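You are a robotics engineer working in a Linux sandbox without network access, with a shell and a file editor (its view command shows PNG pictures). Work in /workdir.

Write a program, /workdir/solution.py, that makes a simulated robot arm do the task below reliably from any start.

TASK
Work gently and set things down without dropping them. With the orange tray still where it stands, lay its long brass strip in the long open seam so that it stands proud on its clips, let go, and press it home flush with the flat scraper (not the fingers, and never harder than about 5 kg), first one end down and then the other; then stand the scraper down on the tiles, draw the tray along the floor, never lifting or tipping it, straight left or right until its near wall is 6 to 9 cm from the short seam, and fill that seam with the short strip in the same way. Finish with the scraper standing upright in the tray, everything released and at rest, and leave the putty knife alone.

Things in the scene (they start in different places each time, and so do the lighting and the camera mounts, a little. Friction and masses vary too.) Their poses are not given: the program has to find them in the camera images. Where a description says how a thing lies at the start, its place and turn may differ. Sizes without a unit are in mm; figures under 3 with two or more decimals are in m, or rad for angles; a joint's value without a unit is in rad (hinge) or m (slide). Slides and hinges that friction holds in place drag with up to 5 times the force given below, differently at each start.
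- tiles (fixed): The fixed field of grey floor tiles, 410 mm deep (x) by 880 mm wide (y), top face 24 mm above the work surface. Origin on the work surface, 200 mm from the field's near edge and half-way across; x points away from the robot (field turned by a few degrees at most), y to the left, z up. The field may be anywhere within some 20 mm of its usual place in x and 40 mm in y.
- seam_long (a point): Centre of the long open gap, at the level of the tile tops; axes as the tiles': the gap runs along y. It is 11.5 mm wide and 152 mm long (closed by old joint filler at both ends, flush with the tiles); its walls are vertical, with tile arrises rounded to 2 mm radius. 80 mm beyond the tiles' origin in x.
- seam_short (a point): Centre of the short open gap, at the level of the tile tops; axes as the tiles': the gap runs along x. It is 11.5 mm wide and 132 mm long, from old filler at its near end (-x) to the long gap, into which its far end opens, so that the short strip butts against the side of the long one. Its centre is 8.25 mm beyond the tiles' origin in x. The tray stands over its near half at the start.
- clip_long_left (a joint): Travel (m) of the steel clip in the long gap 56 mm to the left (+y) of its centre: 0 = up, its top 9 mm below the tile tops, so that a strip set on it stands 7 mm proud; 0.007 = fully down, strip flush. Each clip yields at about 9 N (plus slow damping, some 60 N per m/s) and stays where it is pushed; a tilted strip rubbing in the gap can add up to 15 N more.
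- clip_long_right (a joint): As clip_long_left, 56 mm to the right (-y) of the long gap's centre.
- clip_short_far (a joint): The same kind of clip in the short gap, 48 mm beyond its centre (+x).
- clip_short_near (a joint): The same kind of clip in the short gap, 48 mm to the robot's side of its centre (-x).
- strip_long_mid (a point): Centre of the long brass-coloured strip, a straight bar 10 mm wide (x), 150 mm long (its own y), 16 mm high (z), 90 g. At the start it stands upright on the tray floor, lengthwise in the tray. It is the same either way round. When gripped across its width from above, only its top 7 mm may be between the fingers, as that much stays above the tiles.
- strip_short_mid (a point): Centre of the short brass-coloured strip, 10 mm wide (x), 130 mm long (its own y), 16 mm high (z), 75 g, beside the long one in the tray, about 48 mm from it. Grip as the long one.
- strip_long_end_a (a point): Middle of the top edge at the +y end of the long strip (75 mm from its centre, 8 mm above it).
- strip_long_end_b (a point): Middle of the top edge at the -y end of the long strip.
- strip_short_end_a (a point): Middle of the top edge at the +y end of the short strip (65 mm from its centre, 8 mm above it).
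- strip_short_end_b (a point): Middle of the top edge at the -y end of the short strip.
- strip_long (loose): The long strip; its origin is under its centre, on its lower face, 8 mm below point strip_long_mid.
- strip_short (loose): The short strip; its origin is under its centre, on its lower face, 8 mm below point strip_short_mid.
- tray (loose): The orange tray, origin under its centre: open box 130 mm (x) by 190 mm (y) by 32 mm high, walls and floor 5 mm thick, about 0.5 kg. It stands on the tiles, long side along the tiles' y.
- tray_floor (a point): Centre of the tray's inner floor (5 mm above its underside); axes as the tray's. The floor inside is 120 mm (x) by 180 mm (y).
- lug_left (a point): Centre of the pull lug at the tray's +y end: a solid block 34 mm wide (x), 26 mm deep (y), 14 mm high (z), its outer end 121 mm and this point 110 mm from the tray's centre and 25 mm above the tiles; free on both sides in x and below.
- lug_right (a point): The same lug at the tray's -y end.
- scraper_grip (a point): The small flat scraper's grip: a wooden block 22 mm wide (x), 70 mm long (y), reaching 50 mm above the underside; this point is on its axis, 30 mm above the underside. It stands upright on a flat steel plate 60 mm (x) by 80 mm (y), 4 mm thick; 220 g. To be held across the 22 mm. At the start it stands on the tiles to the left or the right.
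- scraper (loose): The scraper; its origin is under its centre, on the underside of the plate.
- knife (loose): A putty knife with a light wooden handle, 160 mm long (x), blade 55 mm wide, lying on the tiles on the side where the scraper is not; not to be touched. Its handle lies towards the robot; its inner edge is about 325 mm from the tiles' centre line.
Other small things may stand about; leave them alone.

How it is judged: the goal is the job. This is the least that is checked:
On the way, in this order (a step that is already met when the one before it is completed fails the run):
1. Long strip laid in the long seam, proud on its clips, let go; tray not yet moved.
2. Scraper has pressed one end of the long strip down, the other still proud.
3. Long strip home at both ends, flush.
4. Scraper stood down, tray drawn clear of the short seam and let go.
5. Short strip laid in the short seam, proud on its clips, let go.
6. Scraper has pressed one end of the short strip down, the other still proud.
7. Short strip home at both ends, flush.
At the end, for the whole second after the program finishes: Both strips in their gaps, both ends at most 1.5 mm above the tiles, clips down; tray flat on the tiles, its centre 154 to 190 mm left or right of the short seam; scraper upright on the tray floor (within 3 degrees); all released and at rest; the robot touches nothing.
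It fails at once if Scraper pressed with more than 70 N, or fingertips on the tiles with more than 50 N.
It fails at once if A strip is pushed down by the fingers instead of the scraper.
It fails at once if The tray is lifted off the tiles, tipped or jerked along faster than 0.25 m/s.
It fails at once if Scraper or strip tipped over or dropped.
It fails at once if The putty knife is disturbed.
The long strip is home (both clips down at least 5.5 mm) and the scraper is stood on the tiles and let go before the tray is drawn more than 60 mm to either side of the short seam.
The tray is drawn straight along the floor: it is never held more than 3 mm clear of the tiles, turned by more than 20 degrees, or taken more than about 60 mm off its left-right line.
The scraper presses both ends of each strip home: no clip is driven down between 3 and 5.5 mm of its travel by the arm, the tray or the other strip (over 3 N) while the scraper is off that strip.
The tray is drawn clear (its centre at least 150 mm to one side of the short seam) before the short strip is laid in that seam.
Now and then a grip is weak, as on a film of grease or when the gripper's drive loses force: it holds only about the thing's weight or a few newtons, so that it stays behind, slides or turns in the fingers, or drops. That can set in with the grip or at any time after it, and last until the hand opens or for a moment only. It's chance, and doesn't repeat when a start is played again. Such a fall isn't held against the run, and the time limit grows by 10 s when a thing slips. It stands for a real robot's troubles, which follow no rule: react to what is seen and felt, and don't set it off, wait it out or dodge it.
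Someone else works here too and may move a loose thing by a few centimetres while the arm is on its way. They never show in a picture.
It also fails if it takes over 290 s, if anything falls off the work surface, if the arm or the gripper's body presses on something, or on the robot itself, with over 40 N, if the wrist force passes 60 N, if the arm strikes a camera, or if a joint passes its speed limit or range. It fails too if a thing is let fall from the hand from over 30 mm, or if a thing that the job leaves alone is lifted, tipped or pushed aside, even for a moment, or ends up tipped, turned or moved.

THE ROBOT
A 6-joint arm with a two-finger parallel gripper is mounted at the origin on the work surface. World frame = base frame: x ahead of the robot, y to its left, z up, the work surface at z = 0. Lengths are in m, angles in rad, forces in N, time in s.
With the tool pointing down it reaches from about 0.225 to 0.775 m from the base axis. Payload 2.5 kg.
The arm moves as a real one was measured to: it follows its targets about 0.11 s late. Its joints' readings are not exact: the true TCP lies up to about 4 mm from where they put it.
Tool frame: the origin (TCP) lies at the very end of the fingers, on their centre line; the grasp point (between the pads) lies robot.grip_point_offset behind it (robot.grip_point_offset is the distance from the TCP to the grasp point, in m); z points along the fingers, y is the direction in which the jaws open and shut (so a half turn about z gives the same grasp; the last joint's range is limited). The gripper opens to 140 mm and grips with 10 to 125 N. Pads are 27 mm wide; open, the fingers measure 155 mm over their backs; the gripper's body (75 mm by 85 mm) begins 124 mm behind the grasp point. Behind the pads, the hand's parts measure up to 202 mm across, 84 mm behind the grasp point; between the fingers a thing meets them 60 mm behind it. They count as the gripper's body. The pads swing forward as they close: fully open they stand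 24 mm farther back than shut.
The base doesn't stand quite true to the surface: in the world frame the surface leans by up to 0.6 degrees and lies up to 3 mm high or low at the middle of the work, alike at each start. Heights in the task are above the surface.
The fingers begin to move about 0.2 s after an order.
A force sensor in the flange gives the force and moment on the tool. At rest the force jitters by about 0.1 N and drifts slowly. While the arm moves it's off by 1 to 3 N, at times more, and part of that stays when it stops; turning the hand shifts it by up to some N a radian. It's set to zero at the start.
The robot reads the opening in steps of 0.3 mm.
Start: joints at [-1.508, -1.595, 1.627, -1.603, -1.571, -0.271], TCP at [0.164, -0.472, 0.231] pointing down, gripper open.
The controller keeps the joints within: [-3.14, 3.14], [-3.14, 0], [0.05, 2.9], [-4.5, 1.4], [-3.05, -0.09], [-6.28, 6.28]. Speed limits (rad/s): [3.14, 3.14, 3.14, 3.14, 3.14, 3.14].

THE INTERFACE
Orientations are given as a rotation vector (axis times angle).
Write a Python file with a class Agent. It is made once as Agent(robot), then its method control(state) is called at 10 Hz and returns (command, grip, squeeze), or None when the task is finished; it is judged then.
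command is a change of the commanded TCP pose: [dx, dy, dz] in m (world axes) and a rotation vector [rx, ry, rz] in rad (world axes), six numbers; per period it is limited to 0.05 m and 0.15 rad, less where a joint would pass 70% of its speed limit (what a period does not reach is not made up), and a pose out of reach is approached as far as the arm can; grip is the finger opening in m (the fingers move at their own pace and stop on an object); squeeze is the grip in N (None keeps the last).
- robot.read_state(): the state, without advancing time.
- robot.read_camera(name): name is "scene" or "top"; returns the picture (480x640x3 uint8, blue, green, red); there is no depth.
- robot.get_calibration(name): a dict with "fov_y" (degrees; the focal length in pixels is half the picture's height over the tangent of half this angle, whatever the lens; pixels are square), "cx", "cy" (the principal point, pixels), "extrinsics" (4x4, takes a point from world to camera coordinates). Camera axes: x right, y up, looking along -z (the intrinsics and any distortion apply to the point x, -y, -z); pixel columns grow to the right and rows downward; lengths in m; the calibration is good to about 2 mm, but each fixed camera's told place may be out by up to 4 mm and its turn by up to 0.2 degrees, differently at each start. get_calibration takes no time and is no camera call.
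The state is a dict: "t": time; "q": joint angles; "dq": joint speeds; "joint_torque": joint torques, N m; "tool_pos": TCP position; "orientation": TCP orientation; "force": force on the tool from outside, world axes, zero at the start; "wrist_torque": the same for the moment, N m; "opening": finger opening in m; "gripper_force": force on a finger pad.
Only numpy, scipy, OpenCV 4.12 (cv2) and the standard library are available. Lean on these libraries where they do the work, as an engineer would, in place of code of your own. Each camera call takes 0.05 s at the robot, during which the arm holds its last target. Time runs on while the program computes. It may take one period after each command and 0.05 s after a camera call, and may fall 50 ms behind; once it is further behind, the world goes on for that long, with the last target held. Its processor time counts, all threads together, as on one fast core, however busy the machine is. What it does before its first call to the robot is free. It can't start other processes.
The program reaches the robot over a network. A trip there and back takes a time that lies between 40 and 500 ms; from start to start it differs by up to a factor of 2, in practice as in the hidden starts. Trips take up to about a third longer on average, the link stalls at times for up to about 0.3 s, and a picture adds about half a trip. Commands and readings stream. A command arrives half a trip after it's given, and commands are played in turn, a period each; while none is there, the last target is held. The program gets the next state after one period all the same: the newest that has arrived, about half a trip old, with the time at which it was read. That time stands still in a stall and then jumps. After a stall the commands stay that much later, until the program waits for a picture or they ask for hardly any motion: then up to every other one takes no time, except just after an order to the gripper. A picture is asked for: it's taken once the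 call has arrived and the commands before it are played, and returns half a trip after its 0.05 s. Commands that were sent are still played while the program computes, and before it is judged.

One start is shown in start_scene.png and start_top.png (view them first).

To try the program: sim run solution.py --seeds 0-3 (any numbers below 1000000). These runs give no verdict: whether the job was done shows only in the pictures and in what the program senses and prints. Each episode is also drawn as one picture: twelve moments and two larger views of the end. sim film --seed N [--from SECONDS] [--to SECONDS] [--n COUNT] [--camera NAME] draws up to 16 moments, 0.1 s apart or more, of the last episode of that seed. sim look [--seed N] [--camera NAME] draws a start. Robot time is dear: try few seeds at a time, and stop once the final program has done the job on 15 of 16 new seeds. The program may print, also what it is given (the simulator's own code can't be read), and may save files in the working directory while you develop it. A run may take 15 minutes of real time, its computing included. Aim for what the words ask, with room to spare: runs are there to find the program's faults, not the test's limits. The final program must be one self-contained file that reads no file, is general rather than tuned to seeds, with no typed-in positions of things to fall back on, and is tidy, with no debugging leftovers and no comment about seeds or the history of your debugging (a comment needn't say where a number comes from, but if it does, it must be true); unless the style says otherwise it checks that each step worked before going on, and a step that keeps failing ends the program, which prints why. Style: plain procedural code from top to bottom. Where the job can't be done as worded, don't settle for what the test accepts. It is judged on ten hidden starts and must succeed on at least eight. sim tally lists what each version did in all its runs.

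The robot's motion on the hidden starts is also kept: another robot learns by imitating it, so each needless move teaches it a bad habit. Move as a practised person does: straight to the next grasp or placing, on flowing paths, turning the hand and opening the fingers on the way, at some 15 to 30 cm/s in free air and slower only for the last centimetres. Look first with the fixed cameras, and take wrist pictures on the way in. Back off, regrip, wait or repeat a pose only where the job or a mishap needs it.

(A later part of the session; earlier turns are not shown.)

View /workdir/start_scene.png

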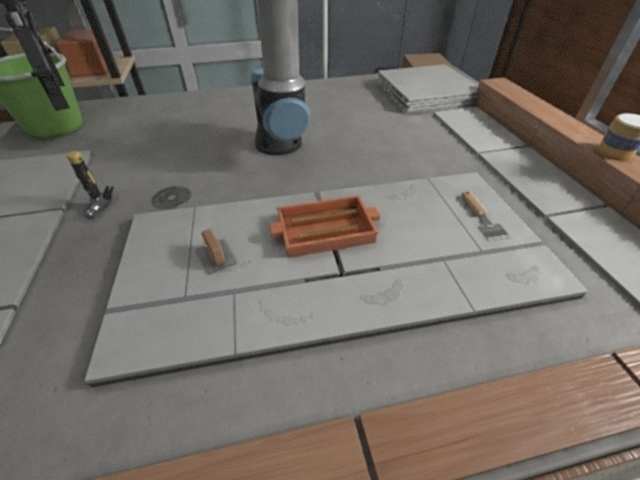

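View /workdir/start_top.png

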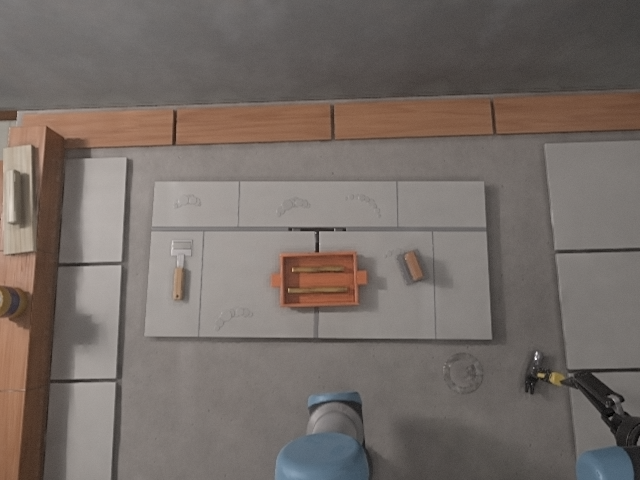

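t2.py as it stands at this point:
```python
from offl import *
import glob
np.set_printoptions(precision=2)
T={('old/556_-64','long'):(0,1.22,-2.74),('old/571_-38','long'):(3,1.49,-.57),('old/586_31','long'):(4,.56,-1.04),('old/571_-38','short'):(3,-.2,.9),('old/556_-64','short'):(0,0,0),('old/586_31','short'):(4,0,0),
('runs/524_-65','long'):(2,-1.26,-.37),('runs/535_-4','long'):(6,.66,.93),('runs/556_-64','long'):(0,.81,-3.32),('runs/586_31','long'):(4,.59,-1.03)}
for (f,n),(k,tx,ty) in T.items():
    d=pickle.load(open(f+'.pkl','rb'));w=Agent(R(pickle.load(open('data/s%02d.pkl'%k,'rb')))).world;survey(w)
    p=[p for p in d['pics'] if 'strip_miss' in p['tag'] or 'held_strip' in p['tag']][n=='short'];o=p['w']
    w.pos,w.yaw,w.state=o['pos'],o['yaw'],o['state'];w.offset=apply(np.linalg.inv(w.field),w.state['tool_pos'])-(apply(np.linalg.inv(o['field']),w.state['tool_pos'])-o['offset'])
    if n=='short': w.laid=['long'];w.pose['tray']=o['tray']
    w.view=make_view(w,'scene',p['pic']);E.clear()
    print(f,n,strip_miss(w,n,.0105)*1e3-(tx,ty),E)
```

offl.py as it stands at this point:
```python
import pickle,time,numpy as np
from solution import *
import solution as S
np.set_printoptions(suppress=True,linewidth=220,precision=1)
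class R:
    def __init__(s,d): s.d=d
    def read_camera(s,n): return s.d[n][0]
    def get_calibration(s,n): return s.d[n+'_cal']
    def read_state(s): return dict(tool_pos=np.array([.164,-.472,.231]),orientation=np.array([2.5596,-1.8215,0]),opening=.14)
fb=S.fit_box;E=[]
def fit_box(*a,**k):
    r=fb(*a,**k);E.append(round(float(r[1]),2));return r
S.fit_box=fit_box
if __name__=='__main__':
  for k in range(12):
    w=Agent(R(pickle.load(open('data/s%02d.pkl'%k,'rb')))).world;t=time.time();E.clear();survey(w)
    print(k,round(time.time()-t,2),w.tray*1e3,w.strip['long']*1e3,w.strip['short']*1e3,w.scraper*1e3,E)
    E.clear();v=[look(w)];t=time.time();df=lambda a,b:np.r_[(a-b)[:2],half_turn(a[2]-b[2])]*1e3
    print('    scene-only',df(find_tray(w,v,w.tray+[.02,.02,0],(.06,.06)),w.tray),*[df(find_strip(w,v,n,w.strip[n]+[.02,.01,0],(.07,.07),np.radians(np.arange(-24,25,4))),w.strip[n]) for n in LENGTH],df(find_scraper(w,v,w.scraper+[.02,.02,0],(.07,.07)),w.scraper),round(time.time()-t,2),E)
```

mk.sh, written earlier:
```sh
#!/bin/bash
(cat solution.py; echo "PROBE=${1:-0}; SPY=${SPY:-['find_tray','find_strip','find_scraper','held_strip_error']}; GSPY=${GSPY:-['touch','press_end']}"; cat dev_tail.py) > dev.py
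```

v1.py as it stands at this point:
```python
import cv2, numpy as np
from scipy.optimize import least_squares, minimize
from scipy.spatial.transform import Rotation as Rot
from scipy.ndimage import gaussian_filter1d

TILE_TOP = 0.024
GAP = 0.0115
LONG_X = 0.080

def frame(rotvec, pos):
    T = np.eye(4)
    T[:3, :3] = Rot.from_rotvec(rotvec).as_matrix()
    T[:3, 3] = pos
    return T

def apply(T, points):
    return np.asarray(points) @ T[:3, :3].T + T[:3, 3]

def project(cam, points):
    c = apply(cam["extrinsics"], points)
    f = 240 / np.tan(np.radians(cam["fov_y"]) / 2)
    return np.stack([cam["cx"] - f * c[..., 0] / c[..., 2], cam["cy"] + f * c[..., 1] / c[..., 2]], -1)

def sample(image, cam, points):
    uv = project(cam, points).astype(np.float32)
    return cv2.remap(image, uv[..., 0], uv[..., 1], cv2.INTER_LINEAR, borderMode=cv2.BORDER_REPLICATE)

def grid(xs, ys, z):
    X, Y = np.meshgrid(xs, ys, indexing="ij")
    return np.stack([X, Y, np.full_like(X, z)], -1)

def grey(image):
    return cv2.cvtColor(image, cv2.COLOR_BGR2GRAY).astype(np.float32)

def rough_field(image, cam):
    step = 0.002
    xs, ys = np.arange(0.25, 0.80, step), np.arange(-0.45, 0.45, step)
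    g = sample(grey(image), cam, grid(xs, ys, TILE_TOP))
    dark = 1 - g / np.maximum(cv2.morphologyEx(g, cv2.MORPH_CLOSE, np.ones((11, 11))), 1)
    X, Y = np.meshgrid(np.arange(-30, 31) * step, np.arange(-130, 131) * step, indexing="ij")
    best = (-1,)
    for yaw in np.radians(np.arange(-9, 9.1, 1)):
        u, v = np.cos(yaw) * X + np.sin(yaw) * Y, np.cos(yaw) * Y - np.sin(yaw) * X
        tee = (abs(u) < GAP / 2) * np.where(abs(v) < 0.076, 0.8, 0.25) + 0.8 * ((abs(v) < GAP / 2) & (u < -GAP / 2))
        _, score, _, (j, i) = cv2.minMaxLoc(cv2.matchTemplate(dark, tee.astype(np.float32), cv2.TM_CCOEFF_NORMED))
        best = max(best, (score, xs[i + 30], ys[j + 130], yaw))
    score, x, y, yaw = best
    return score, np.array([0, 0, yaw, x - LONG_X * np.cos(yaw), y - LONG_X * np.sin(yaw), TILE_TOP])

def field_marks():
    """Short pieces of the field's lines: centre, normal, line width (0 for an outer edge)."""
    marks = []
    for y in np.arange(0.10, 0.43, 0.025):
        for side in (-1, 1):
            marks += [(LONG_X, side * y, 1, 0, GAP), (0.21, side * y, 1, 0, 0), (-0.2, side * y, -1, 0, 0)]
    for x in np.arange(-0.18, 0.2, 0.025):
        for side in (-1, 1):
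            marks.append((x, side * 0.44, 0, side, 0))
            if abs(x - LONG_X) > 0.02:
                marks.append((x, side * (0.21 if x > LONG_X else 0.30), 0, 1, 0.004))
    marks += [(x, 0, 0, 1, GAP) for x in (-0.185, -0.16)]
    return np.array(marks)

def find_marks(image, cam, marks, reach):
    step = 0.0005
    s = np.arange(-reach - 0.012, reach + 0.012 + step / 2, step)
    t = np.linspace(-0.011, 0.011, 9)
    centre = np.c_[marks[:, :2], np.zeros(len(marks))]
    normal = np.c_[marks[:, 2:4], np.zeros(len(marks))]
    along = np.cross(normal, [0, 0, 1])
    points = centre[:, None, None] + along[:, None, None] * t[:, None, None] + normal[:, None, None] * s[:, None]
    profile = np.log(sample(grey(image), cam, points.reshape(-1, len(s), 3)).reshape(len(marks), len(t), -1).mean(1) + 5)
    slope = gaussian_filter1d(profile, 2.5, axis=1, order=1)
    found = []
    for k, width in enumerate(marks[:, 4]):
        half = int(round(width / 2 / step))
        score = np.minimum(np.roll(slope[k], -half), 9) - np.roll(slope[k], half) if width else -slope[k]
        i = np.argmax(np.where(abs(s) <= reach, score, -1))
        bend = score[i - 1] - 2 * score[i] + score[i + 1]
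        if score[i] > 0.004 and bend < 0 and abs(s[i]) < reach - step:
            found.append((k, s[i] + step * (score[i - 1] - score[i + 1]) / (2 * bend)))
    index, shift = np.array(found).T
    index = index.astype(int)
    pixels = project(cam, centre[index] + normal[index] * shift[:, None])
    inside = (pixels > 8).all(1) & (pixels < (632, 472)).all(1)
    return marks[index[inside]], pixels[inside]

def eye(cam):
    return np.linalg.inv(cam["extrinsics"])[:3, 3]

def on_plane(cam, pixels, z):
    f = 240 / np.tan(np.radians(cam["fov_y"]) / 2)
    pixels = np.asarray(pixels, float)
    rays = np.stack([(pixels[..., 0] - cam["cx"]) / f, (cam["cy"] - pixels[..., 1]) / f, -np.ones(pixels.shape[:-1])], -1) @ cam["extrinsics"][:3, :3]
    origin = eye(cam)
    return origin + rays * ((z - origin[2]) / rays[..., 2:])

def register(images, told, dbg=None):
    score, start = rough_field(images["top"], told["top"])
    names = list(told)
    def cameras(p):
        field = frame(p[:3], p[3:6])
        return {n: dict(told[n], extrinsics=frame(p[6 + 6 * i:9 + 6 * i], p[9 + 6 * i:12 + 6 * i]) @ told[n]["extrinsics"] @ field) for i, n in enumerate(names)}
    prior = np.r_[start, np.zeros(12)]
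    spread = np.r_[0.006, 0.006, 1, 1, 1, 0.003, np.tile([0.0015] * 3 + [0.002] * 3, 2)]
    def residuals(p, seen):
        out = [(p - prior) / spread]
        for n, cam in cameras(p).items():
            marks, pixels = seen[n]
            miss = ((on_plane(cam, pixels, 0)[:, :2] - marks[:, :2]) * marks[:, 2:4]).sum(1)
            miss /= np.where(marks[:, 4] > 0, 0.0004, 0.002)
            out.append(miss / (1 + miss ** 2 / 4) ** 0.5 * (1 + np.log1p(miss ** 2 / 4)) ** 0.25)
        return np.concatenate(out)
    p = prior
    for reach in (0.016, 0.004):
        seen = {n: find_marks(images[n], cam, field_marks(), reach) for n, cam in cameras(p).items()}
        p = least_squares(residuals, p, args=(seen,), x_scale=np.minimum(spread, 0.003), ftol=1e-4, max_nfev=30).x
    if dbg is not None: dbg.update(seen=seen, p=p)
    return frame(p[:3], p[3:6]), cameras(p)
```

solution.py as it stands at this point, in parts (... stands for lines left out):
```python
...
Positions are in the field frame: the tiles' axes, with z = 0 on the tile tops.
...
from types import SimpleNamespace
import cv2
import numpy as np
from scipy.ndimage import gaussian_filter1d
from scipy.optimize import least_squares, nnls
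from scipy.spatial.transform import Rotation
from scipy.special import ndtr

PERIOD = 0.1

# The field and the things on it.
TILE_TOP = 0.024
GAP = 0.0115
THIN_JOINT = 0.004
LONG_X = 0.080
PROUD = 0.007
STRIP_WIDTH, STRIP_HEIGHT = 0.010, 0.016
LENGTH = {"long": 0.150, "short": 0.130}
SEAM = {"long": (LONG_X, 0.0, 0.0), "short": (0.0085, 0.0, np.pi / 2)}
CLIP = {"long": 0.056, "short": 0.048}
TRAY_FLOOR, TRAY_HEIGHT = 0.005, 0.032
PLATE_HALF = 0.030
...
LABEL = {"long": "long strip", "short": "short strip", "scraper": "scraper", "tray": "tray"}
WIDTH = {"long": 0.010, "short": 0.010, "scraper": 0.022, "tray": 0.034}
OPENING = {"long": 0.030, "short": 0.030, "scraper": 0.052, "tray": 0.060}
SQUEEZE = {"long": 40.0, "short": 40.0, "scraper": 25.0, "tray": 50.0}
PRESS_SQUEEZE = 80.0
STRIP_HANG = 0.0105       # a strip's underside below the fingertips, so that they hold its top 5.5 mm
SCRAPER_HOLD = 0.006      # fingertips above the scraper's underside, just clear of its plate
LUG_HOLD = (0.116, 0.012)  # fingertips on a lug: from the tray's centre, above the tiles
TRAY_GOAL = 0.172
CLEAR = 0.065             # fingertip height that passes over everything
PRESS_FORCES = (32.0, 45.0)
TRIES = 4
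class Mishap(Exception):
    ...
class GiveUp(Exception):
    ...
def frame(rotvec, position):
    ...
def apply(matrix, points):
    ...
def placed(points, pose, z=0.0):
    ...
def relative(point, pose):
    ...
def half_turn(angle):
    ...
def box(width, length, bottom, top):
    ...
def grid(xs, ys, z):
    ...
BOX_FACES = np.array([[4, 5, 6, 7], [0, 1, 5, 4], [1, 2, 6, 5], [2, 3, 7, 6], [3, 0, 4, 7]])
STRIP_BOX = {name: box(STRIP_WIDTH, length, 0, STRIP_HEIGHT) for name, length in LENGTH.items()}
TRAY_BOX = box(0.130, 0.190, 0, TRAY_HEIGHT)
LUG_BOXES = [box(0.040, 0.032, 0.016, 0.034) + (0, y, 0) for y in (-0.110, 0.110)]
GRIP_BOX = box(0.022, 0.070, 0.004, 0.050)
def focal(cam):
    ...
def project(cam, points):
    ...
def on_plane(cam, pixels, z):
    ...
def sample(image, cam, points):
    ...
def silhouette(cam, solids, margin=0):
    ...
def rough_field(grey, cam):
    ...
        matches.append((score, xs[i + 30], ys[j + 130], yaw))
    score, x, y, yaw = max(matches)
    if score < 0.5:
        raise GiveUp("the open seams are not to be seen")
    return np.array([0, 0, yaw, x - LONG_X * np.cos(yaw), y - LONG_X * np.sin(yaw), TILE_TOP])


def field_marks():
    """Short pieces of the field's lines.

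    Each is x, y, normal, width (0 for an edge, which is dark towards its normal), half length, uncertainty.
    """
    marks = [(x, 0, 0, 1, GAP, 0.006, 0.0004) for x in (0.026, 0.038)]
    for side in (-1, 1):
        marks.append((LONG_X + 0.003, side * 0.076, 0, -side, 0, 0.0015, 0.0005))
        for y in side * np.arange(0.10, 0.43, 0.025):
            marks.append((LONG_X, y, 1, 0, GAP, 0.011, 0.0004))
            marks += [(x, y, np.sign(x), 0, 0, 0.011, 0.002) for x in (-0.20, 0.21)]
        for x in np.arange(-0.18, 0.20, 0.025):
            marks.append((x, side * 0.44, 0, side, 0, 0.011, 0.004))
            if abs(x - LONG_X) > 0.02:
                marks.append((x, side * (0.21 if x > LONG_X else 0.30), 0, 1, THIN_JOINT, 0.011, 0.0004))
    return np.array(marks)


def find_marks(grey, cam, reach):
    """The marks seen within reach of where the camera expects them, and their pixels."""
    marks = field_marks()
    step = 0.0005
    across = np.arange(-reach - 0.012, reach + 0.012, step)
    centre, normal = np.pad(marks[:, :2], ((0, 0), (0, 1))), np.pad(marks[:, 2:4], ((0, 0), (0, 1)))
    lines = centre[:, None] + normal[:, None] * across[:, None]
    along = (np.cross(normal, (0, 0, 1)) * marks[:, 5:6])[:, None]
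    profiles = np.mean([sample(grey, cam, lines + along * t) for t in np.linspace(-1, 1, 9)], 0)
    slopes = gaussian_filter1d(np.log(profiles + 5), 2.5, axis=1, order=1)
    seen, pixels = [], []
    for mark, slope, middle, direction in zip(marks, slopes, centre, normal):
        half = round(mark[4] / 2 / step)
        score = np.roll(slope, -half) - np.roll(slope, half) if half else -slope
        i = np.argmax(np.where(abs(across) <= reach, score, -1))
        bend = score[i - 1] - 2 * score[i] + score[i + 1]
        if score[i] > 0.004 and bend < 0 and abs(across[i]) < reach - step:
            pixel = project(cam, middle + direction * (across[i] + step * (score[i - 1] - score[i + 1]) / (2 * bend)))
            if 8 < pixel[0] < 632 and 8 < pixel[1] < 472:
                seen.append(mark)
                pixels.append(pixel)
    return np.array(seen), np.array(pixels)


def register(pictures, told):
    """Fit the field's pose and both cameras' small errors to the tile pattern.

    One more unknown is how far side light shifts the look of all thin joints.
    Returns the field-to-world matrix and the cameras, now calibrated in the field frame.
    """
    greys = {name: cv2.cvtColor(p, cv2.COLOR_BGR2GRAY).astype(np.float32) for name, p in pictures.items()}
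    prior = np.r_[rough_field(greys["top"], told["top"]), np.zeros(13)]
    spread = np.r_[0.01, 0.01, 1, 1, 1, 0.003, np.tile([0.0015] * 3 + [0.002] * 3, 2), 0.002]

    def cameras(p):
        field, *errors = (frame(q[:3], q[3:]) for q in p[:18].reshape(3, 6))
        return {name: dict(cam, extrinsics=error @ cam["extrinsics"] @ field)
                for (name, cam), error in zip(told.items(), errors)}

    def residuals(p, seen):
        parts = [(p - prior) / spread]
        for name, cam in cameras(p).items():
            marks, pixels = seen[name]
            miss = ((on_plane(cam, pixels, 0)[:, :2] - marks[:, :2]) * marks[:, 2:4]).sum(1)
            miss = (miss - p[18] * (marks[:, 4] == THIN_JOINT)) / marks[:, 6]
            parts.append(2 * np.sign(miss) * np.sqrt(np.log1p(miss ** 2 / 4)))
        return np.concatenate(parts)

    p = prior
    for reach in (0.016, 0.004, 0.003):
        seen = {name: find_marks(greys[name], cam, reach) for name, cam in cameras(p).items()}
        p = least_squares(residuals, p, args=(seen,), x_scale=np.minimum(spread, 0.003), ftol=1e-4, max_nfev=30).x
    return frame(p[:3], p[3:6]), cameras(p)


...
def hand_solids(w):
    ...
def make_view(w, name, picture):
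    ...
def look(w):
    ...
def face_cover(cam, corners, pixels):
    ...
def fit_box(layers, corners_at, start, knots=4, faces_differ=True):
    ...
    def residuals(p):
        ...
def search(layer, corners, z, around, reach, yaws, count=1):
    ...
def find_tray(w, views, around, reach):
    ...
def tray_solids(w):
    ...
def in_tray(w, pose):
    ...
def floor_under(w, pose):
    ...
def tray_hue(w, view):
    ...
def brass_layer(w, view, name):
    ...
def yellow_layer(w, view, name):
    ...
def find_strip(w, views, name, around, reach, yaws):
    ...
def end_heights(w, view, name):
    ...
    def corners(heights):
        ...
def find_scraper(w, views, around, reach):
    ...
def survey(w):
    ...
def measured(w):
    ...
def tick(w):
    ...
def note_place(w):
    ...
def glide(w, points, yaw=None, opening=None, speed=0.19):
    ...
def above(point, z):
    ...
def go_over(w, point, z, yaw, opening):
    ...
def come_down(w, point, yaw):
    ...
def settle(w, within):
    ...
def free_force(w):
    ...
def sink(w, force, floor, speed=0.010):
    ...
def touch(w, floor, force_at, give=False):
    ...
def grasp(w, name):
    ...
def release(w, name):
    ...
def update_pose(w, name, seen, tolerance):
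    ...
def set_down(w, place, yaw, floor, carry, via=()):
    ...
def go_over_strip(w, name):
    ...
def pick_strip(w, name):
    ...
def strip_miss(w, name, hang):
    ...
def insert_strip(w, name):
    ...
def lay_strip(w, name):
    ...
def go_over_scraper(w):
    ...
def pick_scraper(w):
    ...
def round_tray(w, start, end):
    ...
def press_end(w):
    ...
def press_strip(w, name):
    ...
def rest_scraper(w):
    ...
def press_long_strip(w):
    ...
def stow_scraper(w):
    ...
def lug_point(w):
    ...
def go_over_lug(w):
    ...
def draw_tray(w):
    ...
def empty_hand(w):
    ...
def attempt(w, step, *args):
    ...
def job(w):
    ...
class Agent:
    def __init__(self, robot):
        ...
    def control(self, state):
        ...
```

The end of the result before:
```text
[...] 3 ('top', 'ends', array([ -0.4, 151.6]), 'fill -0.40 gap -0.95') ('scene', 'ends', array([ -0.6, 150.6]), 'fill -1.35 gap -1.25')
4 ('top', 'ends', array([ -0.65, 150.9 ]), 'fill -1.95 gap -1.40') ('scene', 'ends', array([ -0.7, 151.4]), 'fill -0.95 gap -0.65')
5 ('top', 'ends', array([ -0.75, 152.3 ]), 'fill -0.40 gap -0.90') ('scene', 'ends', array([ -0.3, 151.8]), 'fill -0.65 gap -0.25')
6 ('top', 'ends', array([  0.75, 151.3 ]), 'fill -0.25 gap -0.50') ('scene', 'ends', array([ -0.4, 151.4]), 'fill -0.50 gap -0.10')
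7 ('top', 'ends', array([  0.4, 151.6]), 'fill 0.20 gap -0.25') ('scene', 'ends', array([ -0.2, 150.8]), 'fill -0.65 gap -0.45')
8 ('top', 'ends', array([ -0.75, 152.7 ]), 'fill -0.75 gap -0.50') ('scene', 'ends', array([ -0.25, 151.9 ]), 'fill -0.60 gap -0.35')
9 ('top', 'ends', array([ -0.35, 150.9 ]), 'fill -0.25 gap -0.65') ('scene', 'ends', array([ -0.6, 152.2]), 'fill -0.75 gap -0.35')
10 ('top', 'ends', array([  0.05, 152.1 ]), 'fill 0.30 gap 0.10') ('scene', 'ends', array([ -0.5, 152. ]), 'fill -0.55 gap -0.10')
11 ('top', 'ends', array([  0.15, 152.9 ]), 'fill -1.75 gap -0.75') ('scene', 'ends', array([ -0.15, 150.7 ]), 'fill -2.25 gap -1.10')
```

```bash
cd /workdir; sed -i 's/np.log(profiles + 5), 2.5/profiles \/ profiles.max(1, keepdims=True), 2.5/; s/if score\[i\] > 0.004/if score[i] > 0.003/' solution.py; python3 t2.py;  sed -i 's/knots=4/knots=2/' solution.py; python3 t2.py; python3 t1.py | head -12
```

```text
old/556_-64 long [-0.12 -0.52] [0.09, 0.09]
old/571_-38 long [ 0.22 -0.99] [0.07, 0.08]
old/586_31 long [ 0.24 -1.09] [0.08, 0.08]
old/571_-38 short [-1.12 -1.26] [0.06, 0.06]
old/556_-64 short [ 8.13 -1.21] [0.07, 0.07]
old/586_31 short [ 0.92 -1.19] [0.14, 0.13]
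runs/524_-65 long [-0.7  -0.99] [0.08, 0.08]
runs/535_-4 long [-0.94  0.01] [0.12, 0.12]
runs/556_-64 long [-0.26 -0.35] [0.09, 0.09]
runs/586_31 long [ 0.05 -1.21] [0.08, 0.08]
old/556_-64 long [-0.12 -0.81] [0.13, 0.12]
old/571_-38 long [ 0.22 -1.11] [0.08, 0.08]
old/586_31 long [ 0.22 -1.22] [0.08, 0.08]
old/571_-38 short [-1.12 -1.26] [0.06, 0.06]
old/556_-64 short [ 7.01 -1.21] [0.07, 0.07]
old/586_31 short [ 0.72 -0.84] [0.15, 0.15]
runs/524_-65 long [-0.73 -0.88] [0.09, 0.09]
runs/535_-4 long [-0.78  0.33] [0.16, 0.16]
runs/556_-64 long [-0.21 -0.42] [0.13, 0.13]
runs/586_31 long [ 0.06 -1.22] [0.08, 0.08]
0 ('top', 'ends', array([ -1.3, 149. ]), 'fill -0.40 gap -0.05') ('scene', 'ends', array([  0.25, 150.9 ]), 'fill -0.60 gap -0.15')
1 ('top', 'ends', array([  0. , 153.4]), 'fill 0.20 gap -0.15') ('scene', 'ends', array([ -0.4, 151.8]), 'fill -0.65 gap -0.10')
2 ('top', 'ends', array([  0.25, 152.7 ]), 'fill 0.25 gap 0.05') ('scene', 'ends', array([  0.35, 150.7 ]), 'fill -1.15 gap -0.20')
3 ('top', 'ends', array([  0.2, 151.6]), 'fill 0.20 gap -0.35') ('scene', 'ends', array([  0.1, 150.6]), 'fill -0.75 gap -0.65')
4 ('top', 'ends', array([ -0.3, 151. ]), 'fill -1.50 gap -1.00') ('scene', 'ends', array([ -0.25, 151.3 ]), 'fill -0.50 gap -0.20')
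5 ('top', 'ends', array([ -0.65, 152.3 ]), 'fill -0.20 gap -0.80') ('scene', 'ends', array([ -0.1, 151.8]), 'fill -0.45 gap -0.05')
6 ('top', 'ends', array([  0.9, 151.2]), 'fill -0.05 gap -0.30') ('scene', 'ends', array([ -0.3, 151.4]), 'fill -0.35 gap 0.00')
7 ('top', 'ends', array([  0.4, 151.6]), 'fill 0.25 gap -0.25') ('scene', 'ends', array([ -0.1, 150.8]), 'fill -0.55 gap -0.35')
8 ('top', 'ends', array([ -0.65, 152.7 ]), 'fill -0.60 gap -0.35') ('scene', 'ends', array([ -0.1, 151.8]), 'fill -0.45 gap -0.15')
9 ('top', 'ends', array([ -0.05, 150.9 ]), 'fill 0.10 gap -0.35') ('scene', 'ends', array([ -0.3, 152.2]), 'fill -0.45 gap -0.05')
10 ('top', 'ends', array([  0.05, 152.1 ]), 'fill 0.30 gap 0.00') ('scene', 'ends', array([ -0.4, 152. ]), 'fill -0.50 gap 0.00')
11 ('top', 'ends', array([  0.8, 153. ]), 'fill -1.10 gap -0.15') ('scene', 'ends', array([  0.55, 150.7 ]), 'fill -1.50 gap -0.35')
```

```bash
cd /workdir; python3 - <<'E'
s=open('solution.py').read()
def rep(a,b):
    global s
    assert s.count(a)==1,(s.count(a),a); s=s.replace(a,b)
a=s.index('def field_marks');b=s.index('def find_marks')
s=s[:a]+'''def field_marks():
    """Short pieces of the field's filled joints and outer edges: x, y, normal, joint width (0 for an edge)."""
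    marks = []
    for side in (-1, 1):
        for y in side * np.arange(0.10, 0.43, 0.025):
            marks += [(LONG_X, y, 1, 0, GAP), (0.21, y, 1, 0, 0), (-0.20, y, -1, 0, 0)]
        for x in np.arange(-0.18, 0.20, 0.025):
            marks.append((x, side * 0.44, 0, side, 0))
            if abs(x - LONG_X) > 0.02:
                marks.append((x, side * (0.21 if x > LONG_X else 0.30), 0, 1, 0.004))
    return np.array(marks)


'''+s[b:]
rep("THIN_JOINT = 0.004\n","")
rep("along = (np.cross(normal, (0, 0, 1)) * marks[:, 5:6])[:, None]","along = np.cross(normal, (0, 0, 1))[:, None]")
rep("np.linspace(-1, 1, 9)","np.linspace(-0.011, 0.011, 9)")
rep("np.zeros(13)]","np.zeros(12)]")
rep("[0.002] * 3, 2), 0.002]","[0.002] * 3, 2)]")
rep("p[:18].reshape(3, 6)","p.reshape(3, 6)")
rep("            miss = (miss - p[18] * (marks[:, 4] == THIN_JOINT)) / marks[:, 6]\n","            miss /= np.where(marks[:, 4] > 0, 0.0004, 0.002)\n")
rep("""    One more unknown is how far side light shifts the look of all thin joints.
""","")
rep("(0.016, 0.004, 0.003)","(0.016, 0.004)")
rep("knots=2","knots=4")
open('solution.py','w').write(s)
E
python3 t2.py; python3 offl.py 2>&1 | tail -3
```

```text
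old/556_-64 long [-0.1   0.66] [0.09, 0.09]
old/571_-38 long [0.17 0.2 ] [0.08, 0.08]
old/586_31 long [ 0.22 -0.04] [0.08, 0.08]
old/571_-38 short [-1.12  0.  ] [0.06, 0.06]
old/556_-64 short [8.33 0.02] [0.07, 0.07]
old/586_31 short [ 0.67 -0.1 ] [0.14, 0.13]
runs/524_-65 long [-0.39  0.36] [0.08, 0.09]
runs/535_-4 long [-0.88  0.98] [0.11, 0.12]
runs/556_-64 long [-0.27  0.86] [0.09, 0.09]
runs/586_31 long [-0.1  -0.08] [0.08, 0.08]
    print(k,round(time.time()-t,2),w.tray*1e3,w.strip['long']*1e3,w.strip['short']*1e3,w.scraper*1e3,E)
                                   ^^^^^^
AttributeError: 'types.SimpleNamespace' object has no attribute 'tray'
```

```bash
cd /workdir; sed -i "s/w\.tray/w.pose['tray']/g; s/w\.strip\[/w.pose[/g; s/w\.scraper/w.pose['scraper']/g" offl.py; python3 offl.py | cut -c1-150; mkdir -p old2; mv runs/* old2/; SPY="['strip_miss','end_heights']" ./mk.sh 1; sim run dev.py --seeds 1,5,7,8,9,11 | grep -v drawn
```

```text
0 0.6 [-54.4  16.4  21.5] [-75.5   6.7 -16.4] [-30.2  23.4  -5.1] [   57.9  -243.9 -1046.9] [0.26, 0.26, 0.36, 0.43, 0.31, 0.23, 0.39, 0.44, 0.31, 0.2
    scene-only [-2.  -0.2  0. ] [-0.2  0.6  2.7] [-0.4 -0.4 -8.5] [1.7 1.1 5.7] 0.26 [0.16, 0.16, 0.53, 0.56, 0.34, 0.27, 0.35, 0.27, 0.48, 0.52, 0.17
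1 0.72 [-60.7  -3.3  -7.8] [-34.4  -9.3  10.7] [-80.8   3.4  -4.1] [   60.6   337.5 -1297.7] [0.29, 0.29, 0.2, 0.31, 0.32, 0.31, 0.2, 0.31, 0.32, 0.28
    scene-only [0.1 0.1 2.3] [0.2 0.3 5. ] [ 0.8 -0.2 -0.2] [  0.3   1.6 -31.1] 0.32 [0.25, 0.25, 0.23, 0.34, 0.56, 0.53, 0.23, 0.32, 0.56, 0.53, 0.3,
2 0.65 [-57.5  -5.2 -27.7] [-30.6  -3.8 -31.5] [-80.2   3.3 -40.6] [   39.2   347.6 -1651.7] [0.26, 0.27, 0.21, 0.35, 0.41, 0.43, 0.41, 0.43, 0.21, 0.
    scene-only [-2.3  0.2  0.1] [-0.2 -1.2 -1. ] [ 0.3 -1.   1.1] [  2.   -0.3 -45.7] 0.29 [0.16, 0.17, 0.28, 0.36, 0.58, 0.55, 0.28, 0.33, 0.61, 0.57
3 0.63 [-57.4   9.3 -36.8] [-80.6  15.9 -57.3] [-34.1  11.4 -22.9] [   1.6 -265.2 -391.6] [0.27, 0.26, 0.37, 0.45, 0.32, 0.24, 0.32, 0.24, 0.35, 0.44,
    scene-only [-1.7 -0.3 -0.2] [ 0.3 -0.2 -2. ] [-0.3  0.   1.4] [  1.7   0.4 -30.6] 0.27 [0.19, 0.2, 0.35, 0.25, 0.59, 0.6, 0.35, 0.25, 0.58, 0.6, 0
4 0.62 [-63.4  -3.  -29.5] [-86.9   0.6 -26.7] [-37.4  -6.8   6.4] [   71.6   259.  -1532.6] [0.27, 0.27, 0.28, 0.41, 0.36, 0.24, 0.27, 0.39, 0.36, 0.
    scene-only [-1.8  0.5  1.9] [-0.4 -0.5  8.8] [-0.5 -1.3 13.7] [  1.4  -0.4 -61.9] 0.28 [0.19, 0.19, 0.36, 0.43, 0.34, 0.25, 0.3, 0.25, 0.42, 0.47,
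5 0.57 [-60.4  14.9  27.1] [-34.8  16.8  13.4] [-85.5  13.2  27.1] [ -85.4 -265.7  -56.1] [0.24, 0.24, 0.25, 0.32, 0.4, 0.35, 0.4, 0.36, 0.25, 0.32, 0
    scene-only [-1.6  0.4  4.4] [-0.  -0.3  0.8] [-0.5 -0.5  7. ] [  2.5   0.6 -27.8] 0.29 [0.15, 0.15, 0.28, 0.36, 0.52, 0.47, 0.32, 0.36, 0.52, 0.47
6 0.64 [-51.9   4.7 -14.2] [-78.   17.   11.7] [-27.4   1.    0.7] [ -82.  -263.5 -704.8] [0.26, 0.26, 0.33, 0.41, 0.4, 0.31, 0.34, 0.41, 0.37, 0.3, 0
    scene-only [-1.9 -0.  -5.2] [-0.1 -1.3  2.6] [0.3 0.1 3.5] [  2.3   0.5 -30. ] 0.28 [0.16, 0.16, 0.45, 0.48, 0.32, 0.27, 0.32, 0.27, 0.45, 0.48, 0
7 0.67 [-64.4  -5.2 -40.4] [-85.1   8.7 -68.4] [-41.7   2.  -10.9] [  -36.7  -282.4 -1492.6] [0.32, 0.31, 0.42, 0.53, 0.22, 0.15, 0.23, 0.16, 0.39, 0.
    scene-only [0.2 0.1 1.2] [-0.2 -0.3  8.3] [ 0.  -0.  -3.3] [ 3.1  0.8 24.1] 0.27 [0.21, 0.21, 0.28, 0.19, 0.67, 0.69, 0.28, 0.19, 0.67, 0.68, 0.26
8 0.64 [-53.8  -4.9  -9.7] [-78.9 -10.3 -25.7] [-32.5  -4.2 -16. ] [-123.9 -384.   -42.7] [0.26, 0.26, 0.34, 0.24, 0.43, 0.5, 0.33, 0.25, 0.44, 0.49, 
    scene-only [-2.   0.6  1.1] [-0.1 -1.7  9.1] [-0.5 -0.3 -5.8] [ -0.6  -0.1 -44.5] 0.29 [0.15, 0.14, 0.63, 0.65, 0.36, 0.3, 0.63, 0.65, 0.36, 0.3, 
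9 0.61 [-59.  -15.2  25.8] [-34.5  -8.6  15.9] [-80.3  -9.5  41.8] [ -69.2 -272.   469. ] [0.25, 0.24, 0.21, 0.33, 0.45, 0.48, 0.51, 0.54, 0.21, 0.32,
    scene-only [-2.   0.3 -1.6] [-0.3 -1.  -3.4] [ 0.1 -0.8 -4.6] [-1.2 -0.7 -4.4] 0.3 [0.15, 0.15, 0.23, 0.32, 0.63, 0.63, 0.22, 0.29, 0.67, 0.67, 0.
10 0.64 [-56.   15.9  30.3] [-82.   24.3   8.9] [-34.   17.1  53.6] [-91.7 252.  549.4] [0.28, 0.29, 0.28, 0.39, 0.3, 0.21, 0.32, 0.21, 0.25, 0.34, 0.
    scene-only [-0.5 -0.3 -1. ] [ 0.1 -1.  -3. ] [-0.5 -0.1  2.8] [ 3.1 -0.8 40.6] 0.29 [0.23, 0.24, 0.4, 0.43, 0.32, 0.23, 0.34, 0.25, 0.4, 0.43, 0.2
11 0.68 [-63.1  16.9 -31.6] [-35.4  18.  -27.9] [-83.7  13.1  -1.2] [-129.4  279.2 -594.8] [0.29, 0.29, 0.28, 0.42, 0.43, 0.43, 0.43, 0.43, 0.28, 0.4,
    scene-only [-0.8  0.2  0.6] [-0.7 -1.7 -5.8] [ 0.5 -1.3  8.4] [ 0.   0.7 -4. ] 0.34 [0.19, 0.2, 0.31, 0.39, 0.58, 0.55, 0.32, 0.38, 0.58, 0.54, 0.
seed 1: ran (46.63 s, 1.55 s of it while the program computed)
  peaks (forces smoothed over 0.04 s; joint_speed as a share of its limit): {'wrist_N': 13.77, 'joint_speed': 0.26}
  printed:
    7.4 touch 3.9565426977553226 at [-34.19  -9.     3.96] F 0.2 n 18
       MISHAP 8.7 ('the long strip slipped out of the fingers',)
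    9 s: the long strip slipped out of the fingers.
    13.5 strip_miss ['long'] [-3.15  1.23]
    14.8 touch 10.060596665806466 at [83.26 -1.25 10.06] F 0.7 n 10
    16.0 touch 10.055739396682677 at [83.26  0.36 10.06] F 0.0 n 10
    17.3 touch 10.062750637263553 at [83.25 -2.84 10.06] F 0.0 n 10
    18.7 touch 10.060589569046538 at [83.24  1.95 10.06] F 0.9 n 11
    20.1 touch 10.067941153511201 at [83.25 -4.44 10.07] F 0.5 n 11
       MISHAP 20.0 ('the long strip does not go into its seam',)
    20 s: the long strip does not go into its seam.
    22.6 touch 9.994003150845181 at [110.08  -0.01   9.99] F 1.3 n 18
    26.9 strip_miss ['long'] [-2.76  1.12]
    28.1 touch 10.75986082970293 at [82.86 -1.14 10.76] F 0.7 n 9
    29.1 touch 10.769624301728884 at [82.84  0.47 10.77] F 0.0 n 8
    30.2 touch 10.770165397563092 at [82.84 -2.73 10.77] F 1.8 n 8
    31.3 touch 10.751741002976384 at [82.85  2.06 10.75] F 1.3 n 8
    32.4 touch 10.773389245278237 at [82.87 -4.34 10.77] F 1.4 n 8
       MISHAP 32.3 ('the long strip does not go into its seam',)
    32 s: the long strip does not go into its seam.
    34.5 touch 10.685107802439815 at [110.1   -0.01  10.69] F 0.0 n 14
    38.6 strip_miss ['long'] [-2.76  1.18]
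    39.8 touch 10.73325014779002 at [82.91 -1.2  10.73] F 1.6 n 9
    41.1 touch 10.68918537738764 at [82.99  0.37 10.69] F 0.0 n 11
    42.4 touch 10.819545389044068 at [82.76 -2.78 10.82] F 0.0 n 10
    43.8 touch 10.687724299367062 at [83.    1.97 10.69] F 0.0 n 11
    45.1 touch 10.824856689051192 at [82.77 -4.39 10.82] F 0.0 n 10
       MISHAP 45.0 ('the long strip does not go into its seam',)
    45 s: the long strip does not go into its seam.
    Stopped: lay strip failed 4 times.
    saved 551_28 offset [ 0.    0.   -1.04]
seed 5: ran (106.64 s, 1.68 s of it while the program computed)
  peaks (forces smoothed over 0.04 s; joint_speed as a share of its limit): {'wrist_N': 27.29, 'joint_speed': 0.61}
  printed:
    8.1 touch 3.002963677634189 at [-85.11   8.7    3.  ] F 1.7 n 30
    11.2 strip_miss ['long'] [-0.75 -1.16]
    12.8 touch 9.53514048079209 at [80.73  1.16  9.54] F 1.3 n 13
    14.3 touch 9.568341714454965 at [80.72  2.76  9.57] F 1.5 n 12
    15.8 touch 9.643850715241545 at [80.71 -0.43  9.64] F 1.1 n 12
    17.4 touch 9.68996220428192 at [80.73  4.34  9.69] F 0.0 n 13
    18.9 touch 9.880535688742025 at [80.74 -2.03  9.88] F 0.0 n 12
       MISHAP 18.8 ('the long strip does not go into its seam',)
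    19 s: the long strip does not go into its seam.
    21.6 touch 9.972997756535477 at [110.11  -0.02   9.97] F 0.6 n 20
    25.8 strip_miss ['long'] [-0.17 -1.11]
    29.8 touch 1.817761688356438 at [79.81  1.17  1.82] F 0.5 n 37
    PROBE [-0.1   1.44  1.4   0.83] true miss at hover [ 0.8  -1.43]
    42.4 end_heights ['long'] [8.5  7.81]
    49.4 press_end nan at [ 81.26 -88.63   3.32] F 22.4 n 37
    52.9 press_end nan at [80.91 16.02 10.79] F 23.5 n 24
    54.6 touch 10.808611849451303 at [ 85.22 135.01  10.81] F 1.7 n 5
    57.4 end_heights ['long'] [-0.18 -0.12]
       MISHAP 64.6 ('the short strip slipped out of the fingers',)
    65 s: the short strip slipped out of the fingers.
    70.3 strip_miss ['short'] [-1.42 -0.02]
    75.7 touch 1.6946114577144022 at [9.98 0.04 1.69] F 1.2 n 51
    PROBE [0.44 3.2  0.51 1.01] true miss at hover [-0.05  0.22]
    86.6 end_heights ['short'] [13.95  3.53]
    94.0 press_end nan at [89.34 -0.28  6.22] F 22.0 n 37
    99.5 press_end nan at [ 1.11 -0.3   6.49] F 19.1 n 45
    103.2 touch 11.697027797642045 at [ -64.51 -171.93   11.7 ] F 0.1 n 21
    saved 513_-59 offset [ 0.  0. -2.]
seed 7: ran (81.83 s, 1.29 s of it while the program computed)
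  peaks (forces smoothed over 0.04 s; joint_speed as a share of its limit): {'wrist_N': 26.74, 'joint_speed': 0.51}
  printed:
    7.1 touch 2.5953635865148192 at [-34.85  16.62   2.6 ] F 2.2 n 17
    9.9 strip_miss ['long'] [-1.31 -1.09]
    13.4 touch 1.388289342504261 at [81.3   1.09  1.39] F 0.9 n 32
    PROBE [0.18 1.34 1.34 0.9 ] true miss at hover [-0.73 -1.31]
    25.9 end_heights ['long'] [6.68 6.46]
    31.9 press_end nan at [ 80.98 -88.63   7.83] F 23.9 n 21
    35.0 press_end nan at [81.03 16.41  7.92] F 21.4 n 20
    36.9 touch 8.03162694338504 at [ 84.92 134.99   8.03] F 1.0 n 7
    39.6 end_heights ['long'] [-0.36 -0.25]
    49.0 strip_miss ['short'] [-3.41 -0.21]
    52.9 touch 1.2614337108501306 at [11.9   0.49  1.26] F 0.2 n 35
    PROBE [1.32 2.34 0.39 0.01] true miss at hover [-2.88 -0.53]
    64.5 end_heights ['short'] [10.5   4.24]
    70.8 press_end nan at [89.7  -0.09  4.23] F 21.4 n 26
    74.9 press_end nan at [ 1.37 -0.1   4.26] F 21.1 n 31
    78.7 touch 9.8480575535708 at [ -60.52 -171.96    9.85] F 1.6 n 22
    saved 579_33 offset [ 0.   0.  -2.4]
seed 8: ran (98.11 s, 1.62 s of it while the program computed)
  peaks (forces smoothed over 0.04 s; joint_speed as a share of its limit): {'wrist_N': 25.47, 'joint_speed': 0.58}
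  printed:
    7.5 touch 3.1222917548298192 at [-78.95 -10.4    3.12] F 0.0 n 21
    10.6 strip_miss ['long'] [ 0.86 -0.71]
    12.1 touch 9.233768882744766 at [79.06  0.72  9.23] F 0.3 n 12
    13.4 touch 8.865193851564552 at [78.94  2.31  8.87] F 1.0 n 10
    14.7 touch 9.349809496641805 at [79.14 -0.86  9.35] F 0.3 n 10
    16.1 touch 9.041902392113398 at [79.1   3.87  9.04] F 3.1 n 11
    17.4 touch 9.523549457900044 at [79.18 -2.49  9.52] F 2.5 n 10
       MISHAP 17.3 ('the long strip does not go into its seam',)
    17 s: the long strip does not go into its seam.
    19.7 touch 9.655571209434417 at [110.08  -0.01   9.66] F 1.2 n 16
    23.8 strip_miss ['long'] [ 2.07 -0.24]
    27.0 touch 1.8911475546926513 at [77.91  0.25  1.89] F 1.1 n 29
    PROBE [0.29 1.08 1.17 1.01] true miss at hover [ 2.46 -0.32]
    39.0 end_heights ['long'] [7.36 7.12]
    47.0 press_end nan at [ 81.12 -88.76   3.3 ] F 19.5 n 40
    51.5 press_end nan at [81.15 16.17  3.41] F 20.7 n 34
    54.8 touch 3.749058374982412 at [ 85.13 135.01   3.75] F 3.2 n 21
    57.8 end_heights ['long'] [-0.41 -0.4 ]
    67.0 strip_miss ['short'] [ 3.59 -0.75]
    71.0 touch 1.944866103961245 at [4.94 0.8  1.94] F 0.5 n 37
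    PROBE [2.65 0.94 1.16 0.3 ] true miss at hover [ 2.74 -1.18]
    81.8 end_heights ['short'] [10.62  6.92]
    87.9 press_end nan at [89.72  0.01  6.04] F 19.9 n 25
    91.9 press_end nan at [ 1.32 -0.23  6.57] F 21.9 n 30
    94.9 touch 11.89301064333348 at [ -53.92 -171.95   11.89] F 0.0 n 14
    saved 567_26 offset [ 0.    0.   -1.88]
seed 9: ran (85.5 s, 1.28 s of it while the program computed)
  peaks (forces smoothed over 0.04 s; joint_speed as a share of its limit): {'wrist_N': 25.68, 'joint_speed': 0.53}
  printed:
    7.8 touch 2.5002398164265736 at [-82.04  24.38   2.5 ] F 1.1 n 24
    10.8 strip_miss ['long'] [ 0.18 -0.87]
    14.6 touch 0.7591606912730466 at [79.27  0.95  0.76] F 1.2 n 35
    PROBE [0.01 1.41 0.98 1.26] true miss at hover [ 1.32 -0.78]
    27.4 end_heights ['long'] [8.08 5.32]
    33.6 press_end nan at [80.97 88.29  5.68] F 19.0 n 28
    37.6 press_end nan at [ 81.07 -16.67   6.2 ] F 21.5 n 29
    40.0 touch 6.508271617419007 at [  84.88 -134.92    6.51] F 0.0 n 12
    42.9 end_heights ['long'] [ 0.09 -0.49]
    52.2 strip_miss ['short'] [3.96 1.36]
    56.3 touch 2.0566989674527827 at [ 4.56 -1.38  2.06] F 1.2 n 38
    PROBE [2.28 1.36 0.55 0.97] true miss at hover [3.5  1.57]
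    67.8 end_heights ['short'] [9.04 4.44]
    74.4 press_end nan at [89.69 -0.13  6.08] F 21.9 n 30
    78.8 press_end nan at [ 1.32 -0.34  6.46] F 21.0 n 34
    82.1 touch 11.847452143320929 at [-56.14 172.01  11.85] F 0.7 n 17
    saved 585_-21 offset [ 0.   0.  -2.5]
seed 11: ran (83.16 s, 1.39 s of it while the program computed)
  peaks (forces smoothed over 0.04 s; joint_speed as a share of its limit): {'wrist_N': 25.92, 'joint_speed': 0.49}
  printed:
    7.1 touch 2.193512545291487 at [-35.35  18.43   2.19] F 1.2 n 23
    9.9 strip_miss ['long'] [-2.86  0.21]
    13.5 touch 1.4538208119556144 at [82.87 -0.21  1.45] F 0.0 n 33
    PROBE [0.45 1.2  1.59 0.62] true miss at hover [-2.48 -0.28]
    25.4 end_heights ['long'] [7.52 5.92]
    31.6 press_end nan at [80.98 88.32  5.82] F 19.2 n 28
    35.2 press_end nan at [ 80.83 -16.64   5.85] F 18.8 n 25
    37.6 touch 5.999406124313998 at [  84.91 -134.95    6.  ] F 0.2 n 12
    40.4 end_heights ['long'] [-0.21 -0.43]
    49.5 strip_miss ['short'] [ 3.3 -0.8]
    54.1 touch 1.5274618481185303 at [5.18 1.14 1.53] F 0.8 n 43
    PROBE [ 2.63  0.99  0.45 -0.02] true miss at hover [ 2.52 -1.22]
    66.0 end_heights ['short'] [2.94 4.47]
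    72.5 press_end nan at [89.78 -0.19  6.2 ] F 21.5 n 28
    76.6 press_end nan at [ 1.1  -0.29  6.44] F 19.7 n 31
    80.0 touch 11.87101682451874 at [-63.11 172.02  11.87] F 0.8 n 18
    saved 510_-86 offset [ 0.    0.   -2.81]
6 run
```

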